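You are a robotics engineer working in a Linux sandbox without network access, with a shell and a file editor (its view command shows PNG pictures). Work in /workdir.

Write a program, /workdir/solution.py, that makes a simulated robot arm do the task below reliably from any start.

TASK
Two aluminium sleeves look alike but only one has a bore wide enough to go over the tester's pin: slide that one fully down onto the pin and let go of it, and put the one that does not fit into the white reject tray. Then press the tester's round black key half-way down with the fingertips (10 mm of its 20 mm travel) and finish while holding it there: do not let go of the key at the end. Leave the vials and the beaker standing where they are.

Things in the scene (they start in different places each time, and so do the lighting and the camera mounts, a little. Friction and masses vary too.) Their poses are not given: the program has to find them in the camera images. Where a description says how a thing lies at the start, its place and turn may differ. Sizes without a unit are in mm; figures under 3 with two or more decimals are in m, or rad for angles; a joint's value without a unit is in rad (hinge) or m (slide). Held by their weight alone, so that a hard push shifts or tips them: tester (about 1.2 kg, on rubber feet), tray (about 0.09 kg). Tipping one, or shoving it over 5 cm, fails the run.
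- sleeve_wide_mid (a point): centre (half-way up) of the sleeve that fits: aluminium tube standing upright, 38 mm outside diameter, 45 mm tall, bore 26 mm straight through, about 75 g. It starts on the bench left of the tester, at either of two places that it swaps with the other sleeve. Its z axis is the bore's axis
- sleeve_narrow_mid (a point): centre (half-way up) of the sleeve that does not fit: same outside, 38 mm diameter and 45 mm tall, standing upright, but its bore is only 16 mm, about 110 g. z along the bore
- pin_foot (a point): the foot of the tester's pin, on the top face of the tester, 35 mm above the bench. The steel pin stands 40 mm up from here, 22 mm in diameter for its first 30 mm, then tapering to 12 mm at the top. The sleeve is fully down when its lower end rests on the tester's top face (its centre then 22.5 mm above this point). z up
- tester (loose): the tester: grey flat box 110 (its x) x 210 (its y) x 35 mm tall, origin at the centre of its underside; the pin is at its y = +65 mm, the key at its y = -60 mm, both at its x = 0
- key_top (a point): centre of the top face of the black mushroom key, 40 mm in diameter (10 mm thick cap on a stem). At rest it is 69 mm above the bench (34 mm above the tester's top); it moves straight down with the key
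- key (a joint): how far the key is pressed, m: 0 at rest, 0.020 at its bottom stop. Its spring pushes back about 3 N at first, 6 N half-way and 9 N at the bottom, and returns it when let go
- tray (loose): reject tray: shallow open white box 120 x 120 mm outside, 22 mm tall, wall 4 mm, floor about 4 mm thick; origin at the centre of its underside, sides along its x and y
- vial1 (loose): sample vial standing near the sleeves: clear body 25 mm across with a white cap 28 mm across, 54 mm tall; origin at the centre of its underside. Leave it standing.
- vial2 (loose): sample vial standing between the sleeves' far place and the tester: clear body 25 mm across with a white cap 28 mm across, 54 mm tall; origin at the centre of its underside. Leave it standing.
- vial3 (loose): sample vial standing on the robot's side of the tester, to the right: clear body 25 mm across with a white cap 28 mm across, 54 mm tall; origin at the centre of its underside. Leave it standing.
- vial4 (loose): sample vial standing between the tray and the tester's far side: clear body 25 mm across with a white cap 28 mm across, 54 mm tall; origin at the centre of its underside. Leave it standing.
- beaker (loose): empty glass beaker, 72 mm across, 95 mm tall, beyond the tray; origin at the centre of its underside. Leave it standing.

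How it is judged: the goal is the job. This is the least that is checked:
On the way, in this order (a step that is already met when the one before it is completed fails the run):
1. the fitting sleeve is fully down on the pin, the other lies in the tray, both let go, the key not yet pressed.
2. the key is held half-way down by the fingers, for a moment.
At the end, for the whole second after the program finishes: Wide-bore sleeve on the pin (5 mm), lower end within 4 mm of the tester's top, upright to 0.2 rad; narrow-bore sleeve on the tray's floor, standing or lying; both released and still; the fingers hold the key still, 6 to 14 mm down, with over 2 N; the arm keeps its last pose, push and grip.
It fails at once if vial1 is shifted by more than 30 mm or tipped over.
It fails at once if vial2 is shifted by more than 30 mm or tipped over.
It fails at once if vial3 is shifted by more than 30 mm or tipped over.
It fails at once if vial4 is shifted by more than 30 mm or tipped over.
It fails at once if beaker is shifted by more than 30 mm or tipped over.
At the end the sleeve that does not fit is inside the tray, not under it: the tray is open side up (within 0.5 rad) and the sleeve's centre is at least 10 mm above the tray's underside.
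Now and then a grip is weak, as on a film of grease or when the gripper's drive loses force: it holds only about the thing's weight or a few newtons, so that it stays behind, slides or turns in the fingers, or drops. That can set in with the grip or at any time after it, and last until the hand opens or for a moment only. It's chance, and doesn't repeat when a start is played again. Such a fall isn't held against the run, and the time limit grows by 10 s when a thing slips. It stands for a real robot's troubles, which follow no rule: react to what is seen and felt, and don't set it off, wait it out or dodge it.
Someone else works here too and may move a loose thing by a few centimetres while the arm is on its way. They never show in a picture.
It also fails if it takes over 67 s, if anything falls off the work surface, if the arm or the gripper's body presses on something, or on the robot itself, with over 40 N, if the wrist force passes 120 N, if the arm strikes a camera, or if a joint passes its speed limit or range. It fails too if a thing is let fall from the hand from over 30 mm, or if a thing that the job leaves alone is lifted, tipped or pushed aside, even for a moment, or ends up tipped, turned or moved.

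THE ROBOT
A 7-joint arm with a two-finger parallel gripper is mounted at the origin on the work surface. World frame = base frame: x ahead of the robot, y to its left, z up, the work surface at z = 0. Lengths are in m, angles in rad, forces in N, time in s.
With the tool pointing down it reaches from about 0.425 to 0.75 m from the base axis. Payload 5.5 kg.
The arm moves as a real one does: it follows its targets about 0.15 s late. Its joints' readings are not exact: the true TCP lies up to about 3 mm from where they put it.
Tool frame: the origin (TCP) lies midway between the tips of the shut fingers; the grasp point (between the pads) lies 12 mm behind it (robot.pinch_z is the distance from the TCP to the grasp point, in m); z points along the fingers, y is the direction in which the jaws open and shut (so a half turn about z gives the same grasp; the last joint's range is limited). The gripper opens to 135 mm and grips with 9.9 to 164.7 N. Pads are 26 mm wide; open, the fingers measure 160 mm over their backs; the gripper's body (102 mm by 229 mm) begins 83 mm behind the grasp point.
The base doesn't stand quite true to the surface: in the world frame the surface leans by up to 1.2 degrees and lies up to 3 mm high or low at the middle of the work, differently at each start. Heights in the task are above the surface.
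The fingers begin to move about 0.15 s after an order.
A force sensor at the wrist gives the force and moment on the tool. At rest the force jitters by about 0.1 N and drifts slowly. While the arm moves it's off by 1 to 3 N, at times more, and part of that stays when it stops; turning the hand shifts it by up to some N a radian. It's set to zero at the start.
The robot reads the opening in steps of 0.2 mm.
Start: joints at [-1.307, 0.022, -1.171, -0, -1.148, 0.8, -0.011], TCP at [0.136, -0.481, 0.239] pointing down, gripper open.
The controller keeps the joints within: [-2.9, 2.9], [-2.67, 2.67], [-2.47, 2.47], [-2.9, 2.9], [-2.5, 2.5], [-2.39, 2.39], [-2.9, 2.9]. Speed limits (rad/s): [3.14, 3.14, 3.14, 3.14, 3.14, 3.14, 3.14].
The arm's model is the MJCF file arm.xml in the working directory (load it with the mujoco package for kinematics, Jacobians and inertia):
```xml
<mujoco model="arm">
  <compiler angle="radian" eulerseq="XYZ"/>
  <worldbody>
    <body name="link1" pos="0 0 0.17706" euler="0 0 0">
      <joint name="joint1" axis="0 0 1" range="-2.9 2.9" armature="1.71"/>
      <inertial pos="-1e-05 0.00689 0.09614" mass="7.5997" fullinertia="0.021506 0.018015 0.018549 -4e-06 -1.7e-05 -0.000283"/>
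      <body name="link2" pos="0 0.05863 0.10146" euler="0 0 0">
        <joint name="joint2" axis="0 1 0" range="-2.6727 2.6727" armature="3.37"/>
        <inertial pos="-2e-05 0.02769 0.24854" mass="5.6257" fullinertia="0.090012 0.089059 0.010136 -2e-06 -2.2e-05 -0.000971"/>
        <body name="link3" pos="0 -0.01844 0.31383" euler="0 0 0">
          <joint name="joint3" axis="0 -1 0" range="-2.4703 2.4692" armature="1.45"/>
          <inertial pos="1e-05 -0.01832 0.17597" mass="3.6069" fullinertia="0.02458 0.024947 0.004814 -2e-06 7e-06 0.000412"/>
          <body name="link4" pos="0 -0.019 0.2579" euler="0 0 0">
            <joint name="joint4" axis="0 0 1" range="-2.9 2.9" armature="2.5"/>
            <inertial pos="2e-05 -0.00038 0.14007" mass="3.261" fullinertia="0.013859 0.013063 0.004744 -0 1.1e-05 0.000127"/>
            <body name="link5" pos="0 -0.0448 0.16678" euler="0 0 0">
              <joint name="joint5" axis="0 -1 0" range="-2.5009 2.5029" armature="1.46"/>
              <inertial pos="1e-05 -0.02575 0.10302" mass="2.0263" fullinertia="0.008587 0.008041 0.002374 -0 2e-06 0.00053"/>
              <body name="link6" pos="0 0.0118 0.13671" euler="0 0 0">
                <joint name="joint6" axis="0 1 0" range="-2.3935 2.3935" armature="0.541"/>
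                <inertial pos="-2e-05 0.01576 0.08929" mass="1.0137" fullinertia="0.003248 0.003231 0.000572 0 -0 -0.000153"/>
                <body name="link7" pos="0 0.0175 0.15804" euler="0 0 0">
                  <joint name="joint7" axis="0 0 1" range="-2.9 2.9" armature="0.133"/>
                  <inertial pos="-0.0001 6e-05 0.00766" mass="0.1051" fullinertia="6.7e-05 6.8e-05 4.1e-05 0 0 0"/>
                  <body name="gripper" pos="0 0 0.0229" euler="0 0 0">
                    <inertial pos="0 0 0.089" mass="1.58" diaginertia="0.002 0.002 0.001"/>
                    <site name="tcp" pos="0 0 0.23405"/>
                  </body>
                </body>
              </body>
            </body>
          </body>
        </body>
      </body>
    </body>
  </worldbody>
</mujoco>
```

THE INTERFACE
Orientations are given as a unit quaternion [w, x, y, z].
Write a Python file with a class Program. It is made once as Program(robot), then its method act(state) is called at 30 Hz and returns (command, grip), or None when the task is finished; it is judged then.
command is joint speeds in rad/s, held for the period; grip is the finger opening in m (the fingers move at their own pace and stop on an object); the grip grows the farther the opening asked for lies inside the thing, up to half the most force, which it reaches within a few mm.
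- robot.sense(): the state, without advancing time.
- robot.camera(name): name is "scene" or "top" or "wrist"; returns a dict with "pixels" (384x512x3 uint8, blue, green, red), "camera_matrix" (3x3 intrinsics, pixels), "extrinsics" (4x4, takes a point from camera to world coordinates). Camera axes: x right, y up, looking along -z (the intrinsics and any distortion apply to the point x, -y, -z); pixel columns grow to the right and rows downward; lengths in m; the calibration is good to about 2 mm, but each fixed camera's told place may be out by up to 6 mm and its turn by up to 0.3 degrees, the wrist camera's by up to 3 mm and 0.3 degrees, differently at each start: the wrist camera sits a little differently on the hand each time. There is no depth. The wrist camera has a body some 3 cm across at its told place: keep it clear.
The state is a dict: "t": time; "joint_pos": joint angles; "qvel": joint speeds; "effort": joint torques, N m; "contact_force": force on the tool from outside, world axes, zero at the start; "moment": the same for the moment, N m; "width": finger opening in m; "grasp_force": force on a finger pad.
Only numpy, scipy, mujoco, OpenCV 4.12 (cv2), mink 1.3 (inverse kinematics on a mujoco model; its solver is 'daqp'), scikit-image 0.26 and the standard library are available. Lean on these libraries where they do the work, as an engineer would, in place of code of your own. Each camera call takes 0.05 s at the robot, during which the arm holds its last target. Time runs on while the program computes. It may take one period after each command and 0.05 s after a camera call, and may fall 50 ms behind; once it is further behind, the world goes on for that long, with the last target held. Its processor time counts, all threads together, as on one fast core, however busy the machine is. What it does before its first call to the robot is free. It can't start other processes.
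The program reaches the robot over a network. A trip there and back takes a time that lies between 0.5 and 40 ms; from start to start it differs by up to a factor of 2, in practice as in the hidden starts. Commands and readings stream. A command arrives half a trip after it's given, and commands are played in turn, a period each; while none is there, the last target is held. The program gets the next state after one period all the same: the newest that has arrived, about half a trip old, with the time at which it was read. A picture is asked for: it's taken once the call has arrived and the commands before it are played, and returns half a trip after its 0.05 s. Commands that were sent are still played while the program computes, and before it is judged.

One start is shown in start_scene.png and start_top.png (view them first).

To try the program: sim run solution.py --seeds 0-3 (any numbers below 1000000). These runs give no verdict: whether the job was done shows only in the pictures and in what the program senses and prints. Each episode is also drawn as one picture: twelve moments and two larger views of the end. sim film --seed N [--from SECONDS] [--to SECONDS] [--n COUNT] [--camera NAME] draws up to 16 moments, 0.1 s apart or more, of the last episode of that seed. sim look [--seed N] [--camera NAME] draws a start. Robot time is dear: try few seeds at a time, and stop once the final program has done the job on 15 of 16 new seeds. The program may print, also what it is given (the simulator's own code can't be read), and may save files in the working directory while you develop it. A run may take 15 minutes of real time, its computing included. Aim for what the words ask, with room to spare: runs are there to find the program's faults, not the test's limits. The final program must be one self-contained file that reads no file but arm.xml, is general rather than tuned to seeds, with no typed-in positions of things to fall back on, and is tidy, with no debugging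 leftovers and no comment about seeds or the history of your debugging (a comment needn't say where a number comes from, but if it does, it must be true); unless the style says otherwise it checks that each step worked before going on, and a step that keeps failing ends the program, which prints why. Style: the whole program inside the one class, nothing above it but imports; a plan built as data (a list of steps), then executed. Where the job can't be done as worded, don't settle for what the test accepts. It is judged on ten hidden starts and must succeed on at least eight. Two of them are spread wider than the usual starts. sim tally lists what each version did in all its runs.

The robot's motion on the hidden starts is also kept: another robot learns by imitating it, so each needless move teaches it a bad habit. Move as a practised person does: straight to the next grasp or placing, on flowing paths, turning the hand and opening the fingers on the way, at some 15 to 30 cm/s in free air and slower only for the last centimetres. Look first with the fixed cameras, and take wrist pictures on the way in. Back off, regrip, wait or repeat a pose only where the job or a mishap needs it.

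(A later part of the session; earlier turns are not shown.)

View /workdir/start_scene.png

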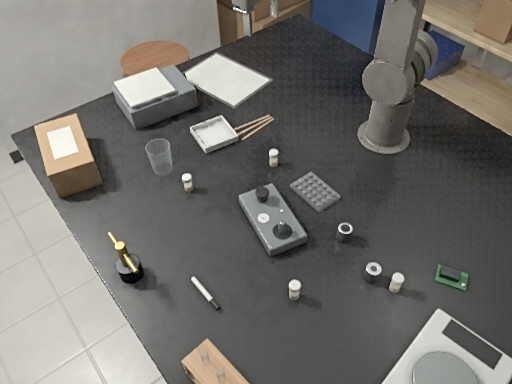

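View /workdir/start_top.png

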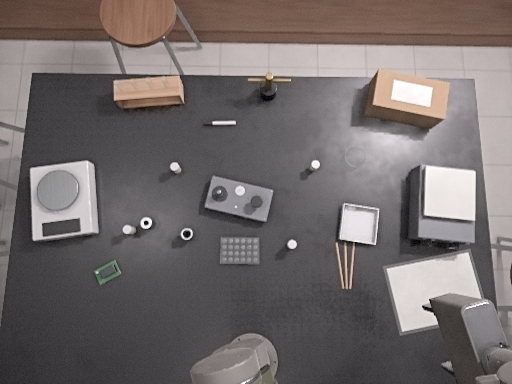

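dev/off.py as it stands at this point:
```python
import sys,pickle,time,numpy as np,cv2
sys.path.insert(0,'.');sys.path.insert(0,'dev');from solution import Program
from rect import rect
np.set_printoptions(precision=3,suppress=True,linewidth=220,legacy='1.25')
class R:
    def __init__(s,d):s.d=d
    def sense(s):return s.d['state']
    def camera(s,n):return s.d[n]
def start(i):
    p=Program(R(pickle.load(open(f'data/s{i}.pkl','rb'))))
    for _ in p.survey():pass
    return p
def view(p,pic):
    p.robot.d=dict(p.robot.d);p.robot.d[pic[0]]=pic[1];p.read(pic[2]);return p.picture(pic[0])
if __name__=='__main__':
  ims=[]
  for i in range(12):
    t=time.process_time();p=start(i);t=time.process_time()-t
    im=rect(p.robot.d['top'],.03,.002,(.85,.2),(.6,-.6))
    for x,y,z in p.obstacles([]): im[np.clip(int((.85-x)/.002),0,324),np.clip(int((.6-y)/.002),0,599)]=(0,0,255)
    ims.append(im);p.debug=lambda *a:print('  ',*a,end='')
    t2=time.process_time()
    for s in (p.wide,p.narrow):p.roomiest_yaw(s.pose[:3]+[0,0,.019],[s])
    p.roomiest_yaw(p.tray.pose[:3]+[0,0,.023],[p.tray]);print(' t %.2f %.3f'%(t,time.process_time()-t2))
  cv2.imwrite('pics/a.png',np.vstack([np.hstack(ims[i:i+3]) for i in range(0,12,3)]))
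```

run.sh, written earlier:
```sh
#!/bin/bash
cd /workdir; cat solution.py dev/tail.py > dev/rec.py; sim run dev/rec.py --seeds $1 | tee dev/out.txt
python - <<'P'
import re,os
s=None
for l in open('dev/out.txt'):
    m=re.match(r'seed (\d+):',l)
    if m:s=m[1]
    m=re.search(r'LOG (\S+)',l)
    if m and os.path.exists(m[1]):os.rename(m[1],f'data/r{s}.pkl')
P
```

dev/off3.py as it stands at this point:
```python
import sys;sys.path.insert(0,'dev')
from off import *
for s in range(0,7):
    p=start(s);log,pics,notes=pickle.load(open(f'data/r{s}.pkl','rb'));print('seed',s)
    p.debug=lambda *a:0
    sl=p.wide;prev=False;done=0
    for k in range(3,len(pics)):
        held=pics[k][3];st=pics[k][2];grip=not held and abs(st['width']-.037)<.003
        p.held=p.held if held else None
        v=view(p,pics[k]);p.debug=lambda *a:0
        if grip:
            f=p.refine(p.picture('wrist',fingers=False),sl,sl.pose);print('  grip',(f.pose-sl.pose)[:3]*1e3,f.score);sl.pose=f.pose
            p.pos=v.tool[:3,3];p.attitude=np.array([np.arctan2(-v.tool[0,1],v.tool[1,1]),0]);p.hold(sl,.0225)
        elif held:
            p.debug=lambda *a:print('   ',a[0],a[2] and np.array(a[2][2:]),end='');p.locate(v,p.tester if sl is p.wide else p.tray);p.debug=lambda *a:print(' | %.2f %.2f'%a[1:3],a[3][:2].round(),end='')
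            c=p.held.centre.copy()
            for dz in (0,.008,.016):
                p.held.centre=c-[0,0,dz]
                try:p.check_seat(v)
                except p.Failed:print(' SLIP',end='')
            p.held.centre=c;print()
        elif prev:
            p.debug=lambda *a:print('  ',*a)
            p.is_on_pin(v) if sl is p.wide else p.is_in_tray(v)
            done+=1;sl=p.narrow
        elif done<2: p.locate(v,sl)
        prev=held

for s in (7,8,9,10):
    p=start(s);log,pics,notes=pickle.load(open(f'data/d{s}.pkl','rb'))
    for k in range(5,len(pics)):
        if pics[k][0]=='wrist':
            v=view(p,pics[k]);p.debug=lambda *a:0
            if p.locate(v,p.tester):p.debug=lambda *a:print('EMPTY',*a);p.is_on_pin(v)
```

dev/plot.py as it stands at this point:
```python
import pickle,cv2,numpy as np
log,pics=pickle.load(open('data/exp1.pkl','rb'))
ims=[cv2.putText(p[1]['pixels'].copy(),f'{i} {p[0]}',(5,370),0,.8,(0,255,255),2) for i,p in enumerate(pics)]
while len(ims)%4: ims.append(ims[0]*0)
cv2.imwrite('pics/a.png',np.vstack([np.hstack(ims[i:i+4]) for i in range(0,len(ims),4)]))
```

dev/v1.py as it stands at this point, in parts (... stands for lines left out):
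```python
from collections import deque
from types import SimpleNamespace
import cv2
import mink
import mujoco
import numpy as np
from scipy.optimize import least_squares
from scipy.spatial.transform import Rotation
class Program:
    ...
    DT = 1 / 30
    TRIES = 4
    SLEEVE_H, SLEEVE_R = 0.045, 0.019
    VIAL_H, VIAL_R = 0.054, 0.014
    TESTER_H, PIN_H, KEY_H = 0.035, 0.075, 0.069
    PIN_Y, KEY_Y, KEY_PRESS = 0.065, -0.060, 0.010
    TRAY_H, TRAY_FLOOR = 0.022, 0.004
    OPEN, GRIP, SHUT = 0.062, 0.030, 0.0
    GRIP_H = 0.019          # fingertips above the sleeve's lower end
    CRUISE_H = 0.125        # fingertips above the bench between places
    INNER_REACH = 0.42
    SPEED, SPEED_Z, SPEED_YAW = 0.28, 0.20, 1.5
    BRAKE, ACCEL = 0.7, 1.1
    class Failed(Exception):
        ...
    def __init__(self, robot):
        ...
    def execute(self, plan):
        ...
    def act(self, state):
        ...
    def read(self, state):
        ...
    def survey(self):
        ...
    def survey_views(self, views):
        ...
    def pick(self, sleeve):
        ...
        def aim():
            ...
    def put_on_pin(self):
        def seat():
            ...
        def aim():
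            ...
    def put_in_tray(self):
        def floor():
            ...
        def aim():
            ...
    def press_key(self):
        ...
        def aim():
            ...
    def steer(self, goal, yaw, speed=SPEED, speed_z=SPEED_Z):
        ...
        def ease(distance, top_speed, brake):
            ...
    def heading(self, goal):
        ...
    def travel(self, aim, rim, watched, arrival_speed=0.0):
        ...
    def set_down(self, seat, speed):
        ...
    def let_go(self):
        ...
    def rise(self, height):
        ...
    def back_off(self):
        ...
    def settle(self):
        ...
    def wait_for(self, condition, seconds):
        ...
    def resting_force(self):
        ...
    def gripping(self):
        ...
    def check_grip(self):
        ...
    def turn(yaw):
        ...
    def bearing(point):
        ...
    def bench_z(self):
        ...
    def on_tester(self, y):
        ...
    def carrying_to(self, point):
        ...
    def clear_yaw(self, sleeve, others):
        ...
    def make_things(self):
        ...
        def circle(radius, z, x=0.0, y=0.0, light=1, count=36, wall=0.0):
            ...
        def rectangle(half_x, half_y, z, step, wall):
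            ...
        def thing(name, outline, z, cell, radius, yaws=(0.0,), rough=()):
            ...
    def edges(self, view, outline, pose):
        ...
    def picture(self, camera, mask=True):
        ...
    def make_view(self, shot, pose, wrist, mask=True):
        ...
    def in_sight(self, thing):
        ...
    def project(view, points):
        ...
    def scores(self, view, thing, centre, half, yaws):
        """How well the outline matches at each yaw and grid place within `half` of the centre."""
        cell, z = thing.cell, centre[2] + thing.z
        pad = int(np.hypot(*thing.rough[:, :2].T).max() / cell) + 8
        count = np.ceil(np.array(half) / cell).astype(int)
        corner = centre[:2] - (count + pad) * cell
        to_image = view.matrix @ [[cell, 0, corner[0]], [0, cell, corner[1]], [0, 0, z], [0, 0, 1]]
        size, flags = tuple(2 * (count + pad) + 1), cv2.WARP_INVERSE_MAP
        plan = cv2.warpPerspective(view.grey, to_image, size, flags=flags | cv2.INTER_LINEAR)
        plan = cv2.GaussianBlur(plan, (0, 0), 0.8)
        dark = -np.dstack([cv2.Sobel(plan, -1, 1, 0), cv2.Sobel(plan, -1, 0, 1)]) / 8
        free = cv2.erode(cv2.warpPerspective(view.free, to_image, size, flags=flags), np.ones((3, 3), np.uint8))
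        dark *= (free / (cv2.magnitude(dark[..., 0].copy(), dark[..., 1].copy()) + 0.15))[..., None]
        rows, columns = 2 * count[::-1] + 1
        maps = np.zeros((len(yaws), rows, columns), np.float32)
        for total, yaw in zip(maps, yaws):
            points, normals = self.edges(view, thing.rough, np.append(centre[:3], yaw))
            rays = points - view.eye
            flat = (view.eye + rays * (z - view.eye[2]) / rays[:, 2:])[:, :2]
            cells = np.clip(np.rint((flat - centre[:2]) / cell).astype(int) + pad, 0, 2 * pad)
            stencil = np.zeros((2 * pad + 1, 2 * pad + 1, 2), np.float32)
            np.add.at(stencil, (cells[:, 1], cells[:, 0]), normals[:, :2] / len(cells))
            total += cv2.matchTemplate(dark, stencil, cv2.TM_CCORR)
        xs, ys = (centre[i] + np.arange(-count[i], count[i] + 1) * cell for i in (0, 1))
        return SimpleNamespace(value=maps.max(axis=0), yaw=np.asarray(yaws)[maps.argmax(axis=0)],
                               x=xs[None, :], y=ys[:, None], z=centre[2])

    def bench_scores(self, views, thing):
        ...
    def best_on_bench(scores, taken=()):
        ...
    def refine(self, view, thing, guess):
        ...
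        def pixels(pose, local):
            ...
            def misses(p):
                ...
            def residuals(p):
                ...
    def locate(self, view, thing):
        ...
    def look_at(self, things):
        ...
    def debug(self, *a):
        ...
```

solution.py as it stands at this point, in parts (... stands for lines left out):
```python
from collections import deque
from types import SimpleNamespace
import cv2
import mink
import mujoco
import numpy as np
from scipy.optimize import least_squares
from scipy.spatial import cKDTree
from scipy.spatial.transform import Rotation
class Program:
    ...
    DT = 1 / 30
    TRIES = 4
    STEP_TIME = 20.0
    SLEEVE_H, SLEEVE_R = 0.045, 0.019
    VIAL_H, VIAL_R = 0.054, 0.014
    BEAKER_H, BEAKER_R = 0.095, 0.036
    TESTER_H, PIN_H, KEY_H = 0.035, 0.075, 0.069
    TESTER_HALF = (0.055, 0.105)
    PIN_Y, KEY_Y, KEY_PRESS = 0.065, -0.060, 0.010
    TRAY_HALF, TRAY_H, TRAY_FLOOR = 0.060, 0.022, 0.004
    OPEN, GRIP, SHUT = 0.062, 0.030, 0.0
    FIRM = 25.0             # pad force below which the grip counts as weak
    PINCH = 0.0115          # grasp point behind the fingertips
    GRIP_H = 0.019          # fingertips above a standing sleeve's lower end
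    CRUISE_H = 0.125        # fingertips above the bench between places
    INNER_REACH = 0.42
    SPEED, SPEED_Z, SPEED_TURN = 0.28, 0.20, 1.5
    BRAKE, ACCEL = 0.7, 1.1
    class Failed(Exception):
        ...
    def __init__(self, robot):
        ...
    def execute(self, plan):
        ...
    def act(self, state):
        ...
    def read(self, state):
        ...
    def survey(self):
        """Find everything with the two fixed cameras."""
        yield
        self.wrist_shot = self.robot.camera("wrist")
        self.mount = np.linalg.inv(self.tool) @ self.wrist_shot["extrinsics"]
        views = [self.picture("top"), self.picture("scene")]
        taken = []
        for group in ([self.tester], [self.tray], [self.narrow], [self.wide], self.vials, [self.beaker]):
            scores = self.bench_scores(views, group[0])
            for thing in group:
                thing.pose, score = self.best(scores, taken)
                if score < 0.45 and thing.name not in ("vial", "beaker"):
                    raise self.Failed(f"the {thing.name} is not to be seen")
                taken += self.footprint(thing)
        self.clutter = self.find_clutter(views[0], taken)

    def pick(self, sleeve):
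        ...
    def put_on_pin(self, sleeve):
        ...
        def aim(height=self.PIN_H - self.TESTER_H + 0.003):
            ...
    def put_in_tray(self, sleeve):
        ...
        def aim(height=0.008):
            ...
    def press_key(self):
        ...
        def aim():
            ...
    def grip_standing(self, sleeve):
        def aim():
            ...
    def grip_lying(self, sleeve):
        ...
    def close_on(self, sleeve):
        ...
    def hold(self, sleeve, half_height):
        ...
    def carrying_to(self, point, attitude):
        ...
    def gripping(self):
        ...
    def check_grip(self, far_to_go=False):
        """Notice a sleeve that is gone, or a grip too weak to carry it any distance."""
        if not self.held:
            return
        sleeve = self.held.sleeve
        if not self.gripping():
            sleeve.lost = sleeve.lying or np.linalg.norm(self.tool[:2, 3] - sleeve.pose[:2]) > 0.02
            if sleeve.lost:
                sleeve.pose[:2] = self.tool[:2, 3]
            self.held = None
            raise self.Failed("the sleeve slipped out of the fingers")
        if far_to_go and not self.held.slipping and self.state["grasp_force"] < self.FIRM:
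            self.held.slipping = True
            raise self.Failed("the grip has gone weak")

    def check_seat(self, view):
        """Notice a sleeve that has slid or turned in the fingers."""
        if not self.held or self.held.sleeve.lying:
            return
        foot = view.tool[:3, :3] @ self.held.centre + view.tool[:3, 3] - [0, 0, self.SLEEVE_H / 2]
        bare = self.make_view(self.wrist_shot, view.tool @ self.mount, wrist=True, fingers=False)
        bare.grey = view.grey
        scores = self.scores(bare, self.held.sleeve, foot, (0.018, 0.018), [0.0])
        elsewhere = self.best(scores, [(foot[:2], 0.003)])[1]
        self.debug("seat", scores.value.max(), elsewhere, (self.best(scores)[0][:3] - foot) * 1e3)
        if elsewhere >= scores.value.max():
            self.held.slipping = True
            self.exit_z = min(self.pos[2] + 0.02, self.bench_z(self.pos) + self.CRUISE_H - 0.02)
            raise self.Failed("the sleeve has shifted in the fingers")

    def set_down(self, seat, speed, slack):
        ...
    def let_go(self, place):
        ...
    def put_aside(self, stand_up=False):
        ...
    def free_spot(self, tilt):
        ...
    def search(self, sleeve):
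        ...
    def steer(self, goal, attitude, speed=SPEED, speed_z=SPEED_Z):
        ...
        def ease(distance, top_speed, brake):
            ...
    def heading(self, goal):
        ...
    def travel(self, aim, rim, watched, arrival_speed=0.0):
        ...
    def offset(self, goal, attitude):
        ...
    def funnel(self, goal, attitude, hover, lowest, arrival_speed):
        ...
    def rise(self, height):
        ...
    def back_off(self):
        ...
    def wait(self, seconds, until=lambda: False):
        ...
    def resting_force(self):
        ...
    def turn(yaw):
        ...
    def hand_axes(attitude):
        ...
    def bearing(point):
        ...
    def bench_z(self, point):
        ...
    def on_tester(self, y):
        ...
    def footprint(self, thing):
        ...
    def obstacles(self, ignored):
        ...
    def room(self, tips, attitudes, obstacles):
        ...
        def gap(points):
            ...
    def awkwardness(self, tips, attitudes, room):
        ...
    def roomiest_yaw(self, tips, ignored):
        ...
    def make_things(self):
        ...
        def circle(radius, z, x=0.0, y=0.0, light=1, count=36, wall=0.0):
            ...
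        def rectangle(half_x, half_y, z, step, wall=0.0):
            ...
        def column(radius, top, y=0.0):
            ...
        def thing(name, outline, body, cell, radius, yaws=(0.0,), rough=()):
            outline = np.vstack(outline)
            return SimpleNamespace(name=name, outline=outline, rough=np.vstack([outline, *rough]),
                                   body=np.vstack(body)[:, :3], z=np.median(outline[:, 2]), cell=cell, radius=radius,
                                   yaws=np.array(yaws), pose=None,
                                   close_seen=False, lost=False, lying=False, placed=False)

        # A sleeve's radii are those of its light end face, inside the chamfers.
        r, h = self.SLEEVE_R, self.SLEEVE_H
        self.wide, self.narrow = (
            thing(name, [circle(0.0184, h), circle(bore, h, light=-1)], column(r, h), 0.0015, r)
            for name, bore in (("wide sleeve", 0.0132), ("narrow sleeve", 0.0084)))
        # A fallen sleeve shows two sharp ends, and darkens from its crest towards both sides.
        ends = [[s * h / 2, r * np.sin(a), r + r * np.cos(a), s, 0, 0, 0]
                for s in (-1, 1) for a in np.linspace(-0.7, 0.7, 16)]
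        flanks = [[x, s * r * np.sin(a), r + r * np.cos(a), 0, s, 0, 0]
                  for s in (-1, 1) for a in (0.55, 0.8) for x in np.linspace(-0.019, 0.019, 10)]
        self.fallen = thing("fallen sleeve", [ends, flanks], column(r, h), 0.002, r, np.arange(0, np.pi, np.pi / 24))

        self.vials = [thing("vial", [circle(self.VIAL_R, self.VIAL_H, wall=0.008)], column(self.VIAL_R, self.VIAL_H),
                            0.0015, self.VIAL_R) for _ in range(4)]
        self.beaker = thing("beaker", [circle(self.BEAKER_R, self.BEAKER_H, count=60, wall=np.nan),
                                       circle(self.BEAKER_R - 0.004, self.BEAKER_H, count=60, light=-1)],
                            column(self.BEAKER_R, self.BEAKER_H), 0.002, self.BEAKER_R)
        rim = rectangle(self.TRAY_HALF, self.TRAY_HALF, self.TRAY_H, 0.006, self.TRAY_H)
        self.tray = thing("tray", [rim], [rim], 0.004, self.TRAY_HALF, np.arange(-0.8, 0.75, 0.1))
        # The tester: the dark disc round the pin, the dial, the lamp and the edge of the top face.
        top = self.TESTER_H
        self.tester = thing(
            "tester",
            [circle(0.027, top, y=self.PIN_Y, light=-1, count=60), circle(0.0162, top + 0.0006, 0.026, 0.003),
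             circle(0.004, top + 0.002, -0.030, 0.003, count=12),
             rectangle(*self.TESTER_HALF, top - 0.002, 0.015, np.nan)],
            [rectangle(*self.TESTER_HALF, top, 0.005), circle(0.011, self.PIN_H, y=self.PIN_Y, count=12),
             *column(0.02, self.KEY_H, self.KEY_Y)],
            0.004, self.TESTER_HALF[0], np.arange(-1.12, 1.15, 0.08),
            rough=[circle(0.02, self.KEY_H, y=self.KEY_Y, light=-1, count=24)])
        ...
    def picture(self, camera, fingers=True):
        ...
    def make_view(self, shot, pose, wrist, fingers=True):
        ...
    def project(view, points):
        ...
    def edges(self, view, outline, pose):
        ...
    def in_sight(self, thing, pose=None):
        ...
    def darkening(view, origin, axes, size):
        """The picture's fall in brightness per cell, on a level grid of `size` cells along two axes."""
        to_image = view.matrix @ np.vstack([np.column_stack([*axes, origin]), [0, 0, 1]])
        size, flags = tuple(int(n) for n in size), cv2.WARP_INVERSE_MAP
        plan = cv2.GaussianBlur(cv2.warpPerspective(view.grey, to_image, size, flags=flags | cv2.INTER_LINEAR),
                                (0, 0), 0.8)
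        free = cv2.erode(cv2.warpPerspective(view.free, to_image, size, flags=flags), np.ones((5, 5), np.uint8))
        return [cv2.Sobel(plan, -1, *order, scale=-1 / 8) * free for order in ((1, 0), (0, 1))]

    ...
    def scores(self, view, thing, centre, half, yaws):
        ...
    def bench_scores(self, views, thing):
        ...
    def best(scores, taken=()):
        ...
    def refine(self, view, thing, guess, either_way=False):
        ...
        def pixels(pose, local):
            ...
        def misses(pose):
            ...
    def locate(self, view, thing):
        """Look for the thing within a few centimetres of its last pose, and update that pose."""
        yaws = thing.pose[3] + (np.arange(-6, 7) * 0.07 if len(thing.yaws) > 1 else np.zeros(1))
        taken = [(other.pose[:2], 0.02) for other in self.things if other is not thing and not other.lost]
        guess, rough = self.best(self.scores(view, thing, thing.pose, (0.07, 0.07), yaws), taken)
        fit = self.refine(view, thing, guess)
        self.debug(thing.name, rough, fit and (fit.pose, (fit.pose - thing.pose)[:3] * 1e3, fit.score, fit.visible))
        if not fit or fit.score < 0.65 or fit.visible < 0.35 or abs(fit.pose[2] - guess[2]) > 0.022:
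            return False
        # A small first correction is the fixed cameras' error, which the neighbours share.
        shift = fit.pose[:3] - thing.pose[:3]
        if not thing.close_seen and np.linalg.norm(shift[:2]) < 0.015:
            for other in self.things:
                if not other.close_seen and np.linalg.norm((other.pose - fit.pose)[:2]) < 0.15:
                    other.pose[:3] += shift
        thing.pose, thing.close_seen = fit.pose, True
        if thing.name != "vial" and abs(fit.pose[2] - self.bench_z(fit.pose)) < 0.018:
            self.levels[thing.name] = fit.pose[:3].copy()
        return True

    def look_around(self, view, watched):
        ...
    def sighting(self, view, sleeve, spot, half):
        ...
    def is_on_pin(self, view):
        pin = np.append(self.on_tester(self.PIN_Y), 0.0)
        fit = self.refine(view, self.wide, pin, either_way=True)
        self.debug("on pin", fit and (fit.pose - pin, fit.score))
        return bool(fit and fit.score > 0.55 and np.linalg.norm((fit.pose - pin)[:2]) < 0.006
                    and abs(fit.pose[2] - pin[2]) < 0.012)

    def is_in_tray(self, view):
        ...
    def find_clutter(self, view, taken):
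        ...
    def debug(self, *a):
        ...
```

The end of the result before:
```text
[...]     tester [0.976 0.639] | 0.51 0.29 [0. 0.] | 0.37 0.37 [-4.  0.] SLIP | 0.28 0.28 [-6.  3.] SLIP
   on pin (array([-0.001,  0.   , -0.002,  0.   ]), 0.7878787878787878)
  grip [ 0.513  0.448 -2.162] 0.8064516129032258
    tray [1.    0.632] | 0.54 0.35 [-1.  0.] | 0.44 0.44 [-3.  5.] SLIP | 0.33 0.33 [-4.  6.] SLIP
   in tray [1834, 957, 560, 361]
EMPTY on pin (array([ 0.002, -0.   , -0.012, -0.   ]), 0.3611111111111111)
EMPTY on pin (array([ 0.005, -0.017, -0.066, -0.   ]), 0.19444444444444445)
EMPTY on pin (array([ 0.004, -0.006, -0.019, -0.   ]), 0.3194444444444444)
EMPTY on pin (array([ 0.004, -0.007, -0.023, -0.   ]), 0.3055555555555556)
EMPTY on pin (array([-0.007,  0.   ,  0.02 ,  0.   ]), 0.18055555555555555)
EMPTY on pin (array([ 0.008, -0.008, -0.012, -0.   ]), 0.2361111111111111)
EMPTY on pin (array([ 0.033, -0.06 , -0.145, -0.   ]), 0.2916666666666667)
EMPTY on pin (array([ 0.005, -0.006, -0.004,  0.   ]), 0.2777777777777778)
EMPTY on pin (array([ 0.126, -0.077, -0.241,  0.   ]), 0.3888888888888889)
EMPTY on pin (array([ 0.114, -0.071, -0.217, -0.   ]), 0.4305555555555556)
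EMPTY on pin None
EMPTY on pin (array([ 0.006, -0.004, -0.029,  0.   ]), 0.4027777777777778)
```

```bash
cd /workdir; cat > dev/off4.py <<'E'
import sys;sys.path.insert(0,'dev')
from off import *
from types import SimpleNamespace as NS
ims=[]
for s in (1,3):
    p=start(s);log,pics,notes=pickle.load(open(f'data/r{s}.pkl','rb'))
    k=[k for k in range(len(pics)) if pics[k][3] and pics[k][2]['t']<11][-1]
    p.held=NS();v=view(p,pics[k]);T=p.tester;t=time.process_time()
    sc=p.scores(v,T,T.pose,(.07,.07),T.pose[3]+np.arange(-6,7)*.07);taken=[];print(T.pose,time.process_time()-t)
    im=pics[k][1]['pixels'].copy();im[v.free==0]//=2
    for j in range(4):
        g,r=p.best(sc,taken);taken.append((g[:2],.012));t=time.process_time();print(g,r,p.refine(v,T,g),time.process_time()-t)
        if j==0:
            for q in p.project(v,p.edges(v,T.rough,g)[0]):cv2.circle(im,tuple(map(int,q)),1,(0,0,255),-1)
    ims.append(cv2.resize(im,None,fx=1.6,fy=1.6))
cv2.imwrite('pics/a.png',np.hstack(ims))
E
python dev/off4.py
```

View /workdir/pics/a.png

```text
[0.672 0.056 0.    0.24 ] 0.019660680000000097
[0.6   0.092 0.    0.03 ] 0.24669509 namespace(pose=array([ 0.597,  0.092, -0.007, -0.053]), score=0.2, visible=0.958904109589041) 0.00962757000000014
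[ 0.628 -0.012  0.     0.45 ] 0.22216545 None 0.003126790000000046
[0.676 0.048 0.    0.31 ] 0.22075142 namespace(pose=array([ 0.682,  0.046, -0.004,  0.278]), score=0.9636363636363636, visible=0.4330708661417323) 0.006025039999999926
[0.612 0.028 0.    0.38 ] 0.22016194 namespace(pose=array([0.609, 0.03 , 0.008, 0.4  ]), score=0.13768115942028986, visible=0.9857142857142858) 0.006976129999999969
[ 0.552 -0.112  0.     0.08 ] 0.01876796000000036
[ 0.488 -0.172  0.     0.15 ] 0.28164878 namespace(pose=array([ 0.489, -0.172,  0.002,  0.222]), score=0.2230769230769231, visible=0.9285714285714286) 0.008671259999999847
[ 0.492 -0.16   0.    -0.06 ] 0.2784939 namespace(pose=array([ 0.491, -0.16 ,  0.001, -0.118]), score=0.2230769230769231, visible=0.9285714285714286) 0.00786281000000022
[ 0.504 -0.156  0.     0.15 ] 0.2745182 namespace(pose=array([ 0.506, -0.158,  0.002,  0.175]), score=0.23846153846153847, visible=0.9285714285714286) 0.007054530000000003
[ 0.548 -0.108  0.     0.01 ] 0.27293313 namespace(pose=array([ 0.553, -0.11 , -0.001,  0.056]), score=0.9692307692307692, visible=0.48872180451127817) 0.006217009999999856
```

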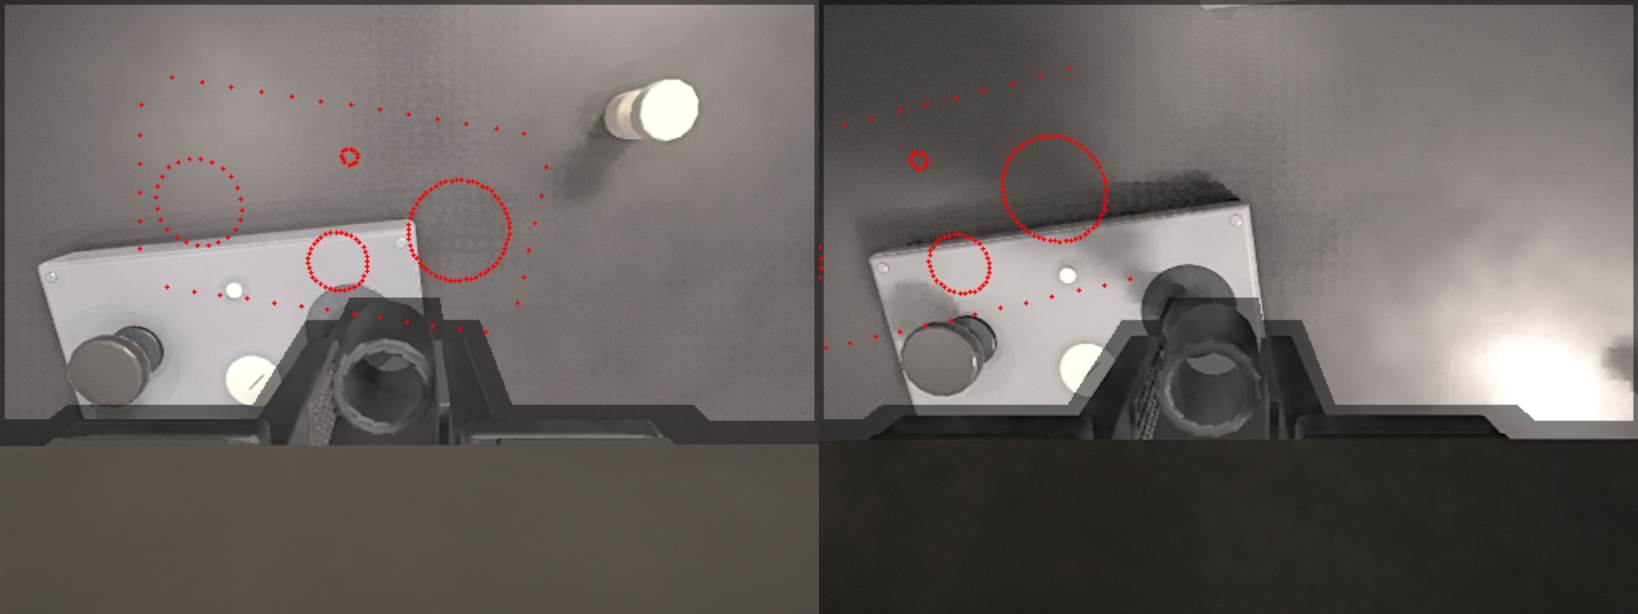

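```bash
cd /workdir; python - <<'E'
s=open('solution.py').read()
def rep(a,b,new):
    global s
    i=s.index(a);j=s.index(b,i);s=s[:i]+new+s[j:]
s=s.replace("rough=[circle(0.02, self.KEY_H, y=self.KEY_Y, light=-1, count=24)])","rough=[circle(0.02, self.KEY_H, y=self.KEY_Y, light=-1), rectangle(*self.TESTER_HALF, top, 0.005)])")
s=s.replace("np.ones((5, 5), np.uint8))\n        return [cv2.Sobel","np.ones((3, 3), np.uint8))\n        return [cv2.Sobel")
rep("        elsewhere = self.best(","            self.held.slipping = True\n            self.exit_z","""        in_place = self.scores(bare, self.held.sleeve, foot, (0.003, 0.003), [0.0]).value.max()
        self.debug("seat", scores.value.max(), in_place, (self.best(scores)[0][:3] - foot) * 1e3)
        if scores.value.max() > max(0.36, in_place + 0.05):
""")
rep("        guess, rough = self.best(self.scores(view, thing, thing.pose","        # A small first","""        scores = self.scores(view, thing, thing.pose, (0.07, 0.07), yaws)
        for _ in range(3):
            guess, rough = self.best(scores, taken)
            fit = self.refine(view, thing, guess)
            self.debug(thing.name, rough, fit and (fit.pose, (fit.pose - thing.pose)[:3] * 1e3, fit.score, fit.visible))
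            if fit and fit.score > 0.65 and fit.visible > 0.35 and abs(fit.pose[2] - guess[2]) < 0.022:
                break
            taken.append((guess[:2], 0.015))
        else:
            return False
""")
s=s.replace("fit.score > 0.55 and np.linalg.norm((fit.pose - pin)[:2]) < 0.006","fit.score > 0.48 and np.linalg.norm((fit.pose - pin)[:2]) < 0.006")
open('solution.py','w').write(s)
E
sed -i "s/a\[2\] and np.array(a\[2\]\[2:\])/'%.2f'%a[1],a[2] and np.array(a[2][2:])/" dev/off3.py; python dev/off3.py | grep -v EMPTY; python - <<'E'
import sys;sys.path.insert(0,'dev')
from off import *
for i in range(14):
    p=start(i);vs=[p.picture('top'),p.picture('scene')];sc=p.bench_scores(vs,p.tester);a=p.best(sc);print(a,p.best(sc,[(a[0][:2],.03)])[1])
E
```

```text
seed 0
  grip [ 0.076  0.099 -0.98 ] 0.8
    tester 0.46 [0.918 0.764] | 0.41 0.41 [-1.  2.] | 0.45 0.41 [-4.  2.] | 0.45 0.11 [-7.  0.] SLIP
    tester 0.60 [1.   0.82] | 0.39 0.39 [-1.  2.] | 0.40 0.38 [-4.  2.] | 0.45 0.08 [-7.  2.] SLIP
    tester 0.64 [1.    0.737] | 0.32 0.32 [-1.  0.] | 0.36 0.28 [-4.  2.] | 0.38 0.06 [-7.  2.] SLIP
   on pin (array([-0.002,  0.   ,  0.002,  0.   ]), 0.8636363636363636)
  grip [ 0.758  0.506 -2.609] 0.8225806451612904
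    tray 0.30 [0.92  0.329]    tray 0.29 [0.926 0.355] | 0.61 0.61 [-1.  0.] | 0.54 0.52 [-5.  2.] | 0.51 0.15 [-8.  3.] SLIP
    tray 0.41 [1.    0.461] | 0.59 0.59 [0. 2.] | 0.52 0.52 [-3.  3.] | 0.43 0.17 [-7.  5.] SLIP
    tray 0.54 [1.    0.632] | 0.53 0.53 [0. 2.] | 0.44 0.44 [-3.  3.] | 0.35 0.15 [-6.  6.]
   in tray [1758, 1007, 634, 430]
seed 1
  grip [ 1.751 -1.671 -0.257] 0.6792452830188679
  grip [ 0.695 -2.341  0.983] 0.6792452830188679
    tester 0.34 [1.    0.433] | 0.31 0.31 [-1.  0.] | 0.38 0.32 [-4.  3.] SLIP | 0.43 0.14 [-7.  3.] SLIP
   on pin (array([-0.001,  0.   , -0.   ,  0.   ]), 0.6865671641791045)
  grip [ 2.204 -1.702 -2.101] 0.7704918032786885
    tray 0.47 [1.    0.566] | 0.60 0.60 [0. 0.] | 0.50 0.50 [-3.  3.] | 0.41 0.22 [-6.  6.] SLIP
   in tray [1753, 887, 513, 278]
seed 2
  grip [-0.209 -0.718  1.276] 0.7407407407407407
    tester 0.40 [0.889 0.709] | 0.49 0.49 [-1.  0.] | 0.39 0.38 [-4.  0.] | 0.33 0.18 [-6.  2.]
    tester 0.49 [0.935 0.85 ] | 0.51 0.51 [-1.  2.] | 0.50 0.47 [-4.  2.] | 0.42 0.21 [-7.  2.] SLIP
    tester 0.59 [0.989 0.707] | 0.24 0.19 [-13.   5.] | 0.25 0.25 [1. 3.] | 0.24 0.24 [-16.   5.]
   on pin (array([-0.001,  0.   ,  0.003,  0.   ]), 0.7313432835820896)
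  grip [ 0.529  0.386 -0.562] 0.7049180327868853
    tray 0.45 [1.    0.592] | 0.57 0.57 [-2.  0.] | 0.50 0.48 [-5.  2.] | 0.42 0.17 [-8.  2.] SLIP
    tray 0.55 [0.979 0.632] | 0.27 0.01 [-5. 15.] | 0.23 -0.05 [-18.  15.] | 0.25 0.01 [-17.  -6.]
   in tray [2151, 1254, 789, 505]
seed 3
  grip [ 0.099 -0.417  0.464] 0.7454545454545455
    tester 0.38 [0.875 0.756] | 0.56 0.56 [-1.  0.] | 0.54 0.54 [-3.  2.] | 0.46 0.29 [-6.  2.] SLIP
    tester 0.34 [0.976 0.646] | 0.51 0.51 [0. 2.] | 0.50 0.50 [-3.  2.] | 0.45 0.28 [-6.  3.] SLIP
    tester 0.38 [1.    0.504] | 0.29 0.26 [6. 3.] | 0.33 0.33 [1. 3.] | 0.33 0.33 [-1.  3.]
   on pin (array([ 0.   , -0.   , -0.002,  0.   ]), 0.696969696969697)
  grip [ 0.007 -0.45   0.44 ] 0.8524590163934426
    tray 0.55 [1.    0.632] | 0.30 0.02 [-17.  18.] | 0.31 -0.00 [-18.  18.] | 0.25 0.06 [-18.   0.]
   in tray [2107, 1237, 708, 462]
seed 4
  grip [ 1.024  0.066 -2.331] 0.5818181818181818
    tester 0.28 [0.959 0.575] | 0.59 0.59 [-2.  0.] | 0.51 0.47 [-5.  0.] | 0.35 0.13 [-8.  2.]
    tester 0.36 [0.899 0.701] | 0.62 0.62 [-1.  0.] | 0.47 0.44 [-4.  0.] | 0.36 0.18 [-6.  2.] SLIP
    tester 0.56 [0.978 0.677] | 0.52 0.52 [-1.  0.] | 0.40 0.40 [-4.  0.] | 0.30 0.13 [-7.  3.]
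   on pin (array([-0.001,  0.   , -0.005, -0.   ]), 0.5909090909090909)
  grip [ 0.474 -0.444 -0.602] 0.6290322580645161
    tray 0.53 [0.979 0.618] | 0.57 0.57 [0. 0.] | 0.49 0.49 [-3.  3.] | 0.41 0.21 [-6.  6.] SLIP
   in tray [1948, 1046, 667, 459]
seed 5
  grip [ 0.18  -0.186 -0.102] 0.8113207547169812
  grip [ 0.599 -0.254 -0.863] 0.8490566037735849
    tester 0.27 [0.928 0.543] | 0.49 0.49 [-2.  0.] | 0.45 0.40 [-5.  0.] | 0.38 0.19 [-8.  0.] SLIP
    tester 0.41 [0.94  0.504] | 0.31 0.31 [-1.  2.] | 0.37 0.31 [-4.  2.] SLIP | 0.31 0.09 [-7.  2.]
   on pin (array([-0.003,  0.   ,  0.003, -0.   ]), 0.8)
  grip [ 0.264  0.065 -0.982] 0.8225806451612904
    tray 0.57 [0.739 0.605] | 0.52 0.52 [0. 0.] | 0.46 0.46 [-3.  3.] | 0.45 0.19 [-6.  6.] SLIP
    tray 0.55 [1.    0.645] | 0.27 0.27 [0. 2.] | 0.28 0.15 [-18.  18.] | 0.22 0.07 [-18.  18.]
   in tray [2060, 1283, 843, 556]
seed 6
  grip [ 1.404  1.457 -5.591] 0.6071428571428571
    tester 0.39 [0.929 0.669] | 0.61 0.61 [0. 0.] | 0.48 0.44 [-4.  0.] | 0.32 0.15 [-6. -3.]
    tester 0.45 [0.961 0.811] | 0.58 0.58 [-1.  0.] | 0.45 0.39 [-4.  0.] SLIP | 0.31 0.13 [-6. -2.]
    tester 0.53 [0.976 0.639] | 0.57 0.57 [-1.  0.] | 0.39 0.36 [-4.  0.] | 0.29 0.12 [-6.  3.]
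   on pin (array([-0.001,  0.   , -0.002, -0.   ]), 0.7727272727272727)
  grip [ 0.513  0.448 -2.162] 0.8064516129032258
    tray 0.52 [1.    0.632] | 0.58 0.58 [0. 0.] | 0.47 0.47 [-3.  3.] | 0.34 0.17 [-6.  8.]
   in tray [1936, 1026, 585, 378]
(array([ 0.536,  0.072,  0.   , -0.32 ]), 0.8060185) 0.51034844
(array([0.672, 0.056, 0.   , 0.24 ]), 0.7888181) 0.4890222
(array([ 0.64, -0.04,  0.  , -0.24]), 0.80850714) 0.51453334
(array([ 0.552, -0.112,  0.   ,  0.08 ]), 0.81894517) 0.51803964
(array([ 0.56 , -0.024,  0.   , -0.24 ]), 0.8067862) 0.49224323
(array([0.596, 0.008, 0.   , 0.24 ]), 0.8074371) 0.50737274
(array([ 0.576, -0.032,  0.   , -0.08 ]), 0.80509245) 0.49197143
(array([ 0.684,  0.012,  0.   , -0.16 ]), 0.77983385) 0.47080043
(array([0.512, 0.088, 0.   , 0.16 ]), 0.7168926) 0.3934618
(array([0.628, 0.012, 0.   , 0.16 ]), 0.8098923) 0.5013207
(array([ 0.608,  0.028,  0.   , -0.24 ]), 0.789731) 0.49310216
(array([ 0.568, -0.02 ,  0.   , -0.08 ]), 0.7937579) 0.4801734
(array([ 0.628,  0.164,  0.   , -0.16 ]), 0.7838011) 0.43877497
(array([ 0.556, -0.088,  0.   ,  0.   ]), 0.80710036) 0.51568294
```

```bash
cd /workdir; sed -i 's/if score < 0.45 and/if score < 0.55 and/' solution.py
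cat > dev/inj.py <<'E'

_P2=Program
class Program(_P2):
    fired=None
    def act(s,st):
        h=s.held
        if s.fired is None and h and h.sleeve.name.startswith(WHO) and np.linalg.norm(s.tool[:2,3]-h.sleeve.pose[:2])>DIST: s.fired=st['t'];print('INJECT',MODE,st['t'])
        on=s.fired is not None and st['t']<s.fired+.3
        if MODE=='weak' and on: st=dict(st,grasp_force=5.)
        r=super().act(st)
        if r and MODE=='drop' and on: return r[0],.045
        return r
E
cat > dev/runi.sh <<'E'
#!/bin/bash
cd /workdir; (cat solution.py dev/tail.py; echo "WHO='$2';MODE='$3';DIST=$4"; cat dev/inj.py) > dev/rec_inj.py; sim run dev/rec_inj.py --seeds $1 | tee dev/out.txt
python - <<'P'
import re,os
s=None
for l in open('dev/out.txt'):
    m=re.match(r'seed (\d+):',l)
    if m:s=m[1]
    m=re.search(r'LOG (\S+)',l)
    if m and os.path.exists(m[1]):os.rename(m[1],f'data/ri{s}.pkl')
P
E
chmod +x dev/runi.sh; mkdir -p data/old; mv data/r?.pkl data/old; dev/run.sh 8-13; dev/runi.sh 7 wide drop 0.04
```

```text
seed 8: ran (19.3 s, 0.66 s of it while the program computed)
  peaks (forces smoothed over 0.04 s; joint_speed as a share of its limit): {'wrist_N': 14.43, 'joint_speed': 0.49}; upsets: ['sleeve_wide was moved 16 mm at 3.8 s']
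  printed:
    Done after 18.0 s.
    LOG data/run_14228443_22476.pkl
seed 9: ran (21.48 s, 0.62 s of it while the program computed)
  peaks (forces smoothed over 0.04 s; joint_speed as a share of its limit): {'wrist_N': 12.05, 'joint_speed': 0.21}; upsets: ['sleeve_wide was moved 22 mm at 3.9 s']
  printed:
    12.5 s: could not put it in the tray: the grip has gone weak
    Done after 20.2 s.
    LOG data/run_14236445_22478.pkl
seed 10: ran (21.52 s, 0.66 s of it while the program computed)
  peaks (forces smoothed over 0.04 s; joint_speed as a share of its limit): {'wrist_N': 13.97, 'joint_speed': 0.21}
  printed:
    11.8 s: could not put it in the tray: the grip has gone weak
    Done after 20.2 s.
    LOG data/run_14228957_22480.pkl
seed 11: ran (22.11 s, 0.69 s of it while the program computed)
  peaks (forces smoothed over 0.04 s; joint_speed as a share of its limit): {'wrist_N': 12.55, 'joint_speed': 0.21}
  printed:
    Done after 20.8 s.
    LOG data/run_14232912_22481.pkl
seed 12: ran (20.4 s, 0.57 s of it while the program computed)
  peaks (forces smoothed over 0.04 s; joint_speed as a share of its limit): {'wrist_N': 15.54, 'joint_speed': 0.29}
  printed:
    Done after 19.1 s.
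    LOG data/run_14253544_27979.pkl
seed 13: ran (20.78 s, 0.67 s of it while the program computed)
  peaks (forces smoothed over 0.04 s; joint_speed as a share of its limit): {'wrist_N': 13.94, 'joint_speed': 0.35}; upsets: ['sleeve_wide was moved 32 mm at 3.5 s']
  printed:
    Done after 19.5 s.
    LOG data/run_14254544_28192.pkl
seed 8 drawn, picture: /workdir/pics/film_35_8.png
seed 9 drawn, picture: /workdir/pics/film_35_9.png
seed 10 drawn, picture: /workdir/pics/film_35_10.png
seed 11 drawn, picture: /workdir/pics/film_35_11.png
seed 12 drawn, picture: /workdir/pics/film_35_12.png
seed 13 drawn, picture: /workdir/pics/film_35_13.png
6 run
seed 7: ran (31.3 s, 0.8 s of it while the program computed)
  peaks (forces smoothed over 0.04 s; joint_speed as a share of its limit): {'wrist_N': 12.6, 'joint_speed': 0.62}
  printed:
    INJECT drop 6.3167
    6.5 s: could not slide it onto the pin: the grip has gone weak
    6.5 s: could not pick the wide sleeve: the sleeve slipped out of the fingers
    Done after 30.0 s.
    LOG data/run_14293527_1033.pkl
seed 7 drawn, picture: /workdir/pics/film_36_7.png
1 run
```

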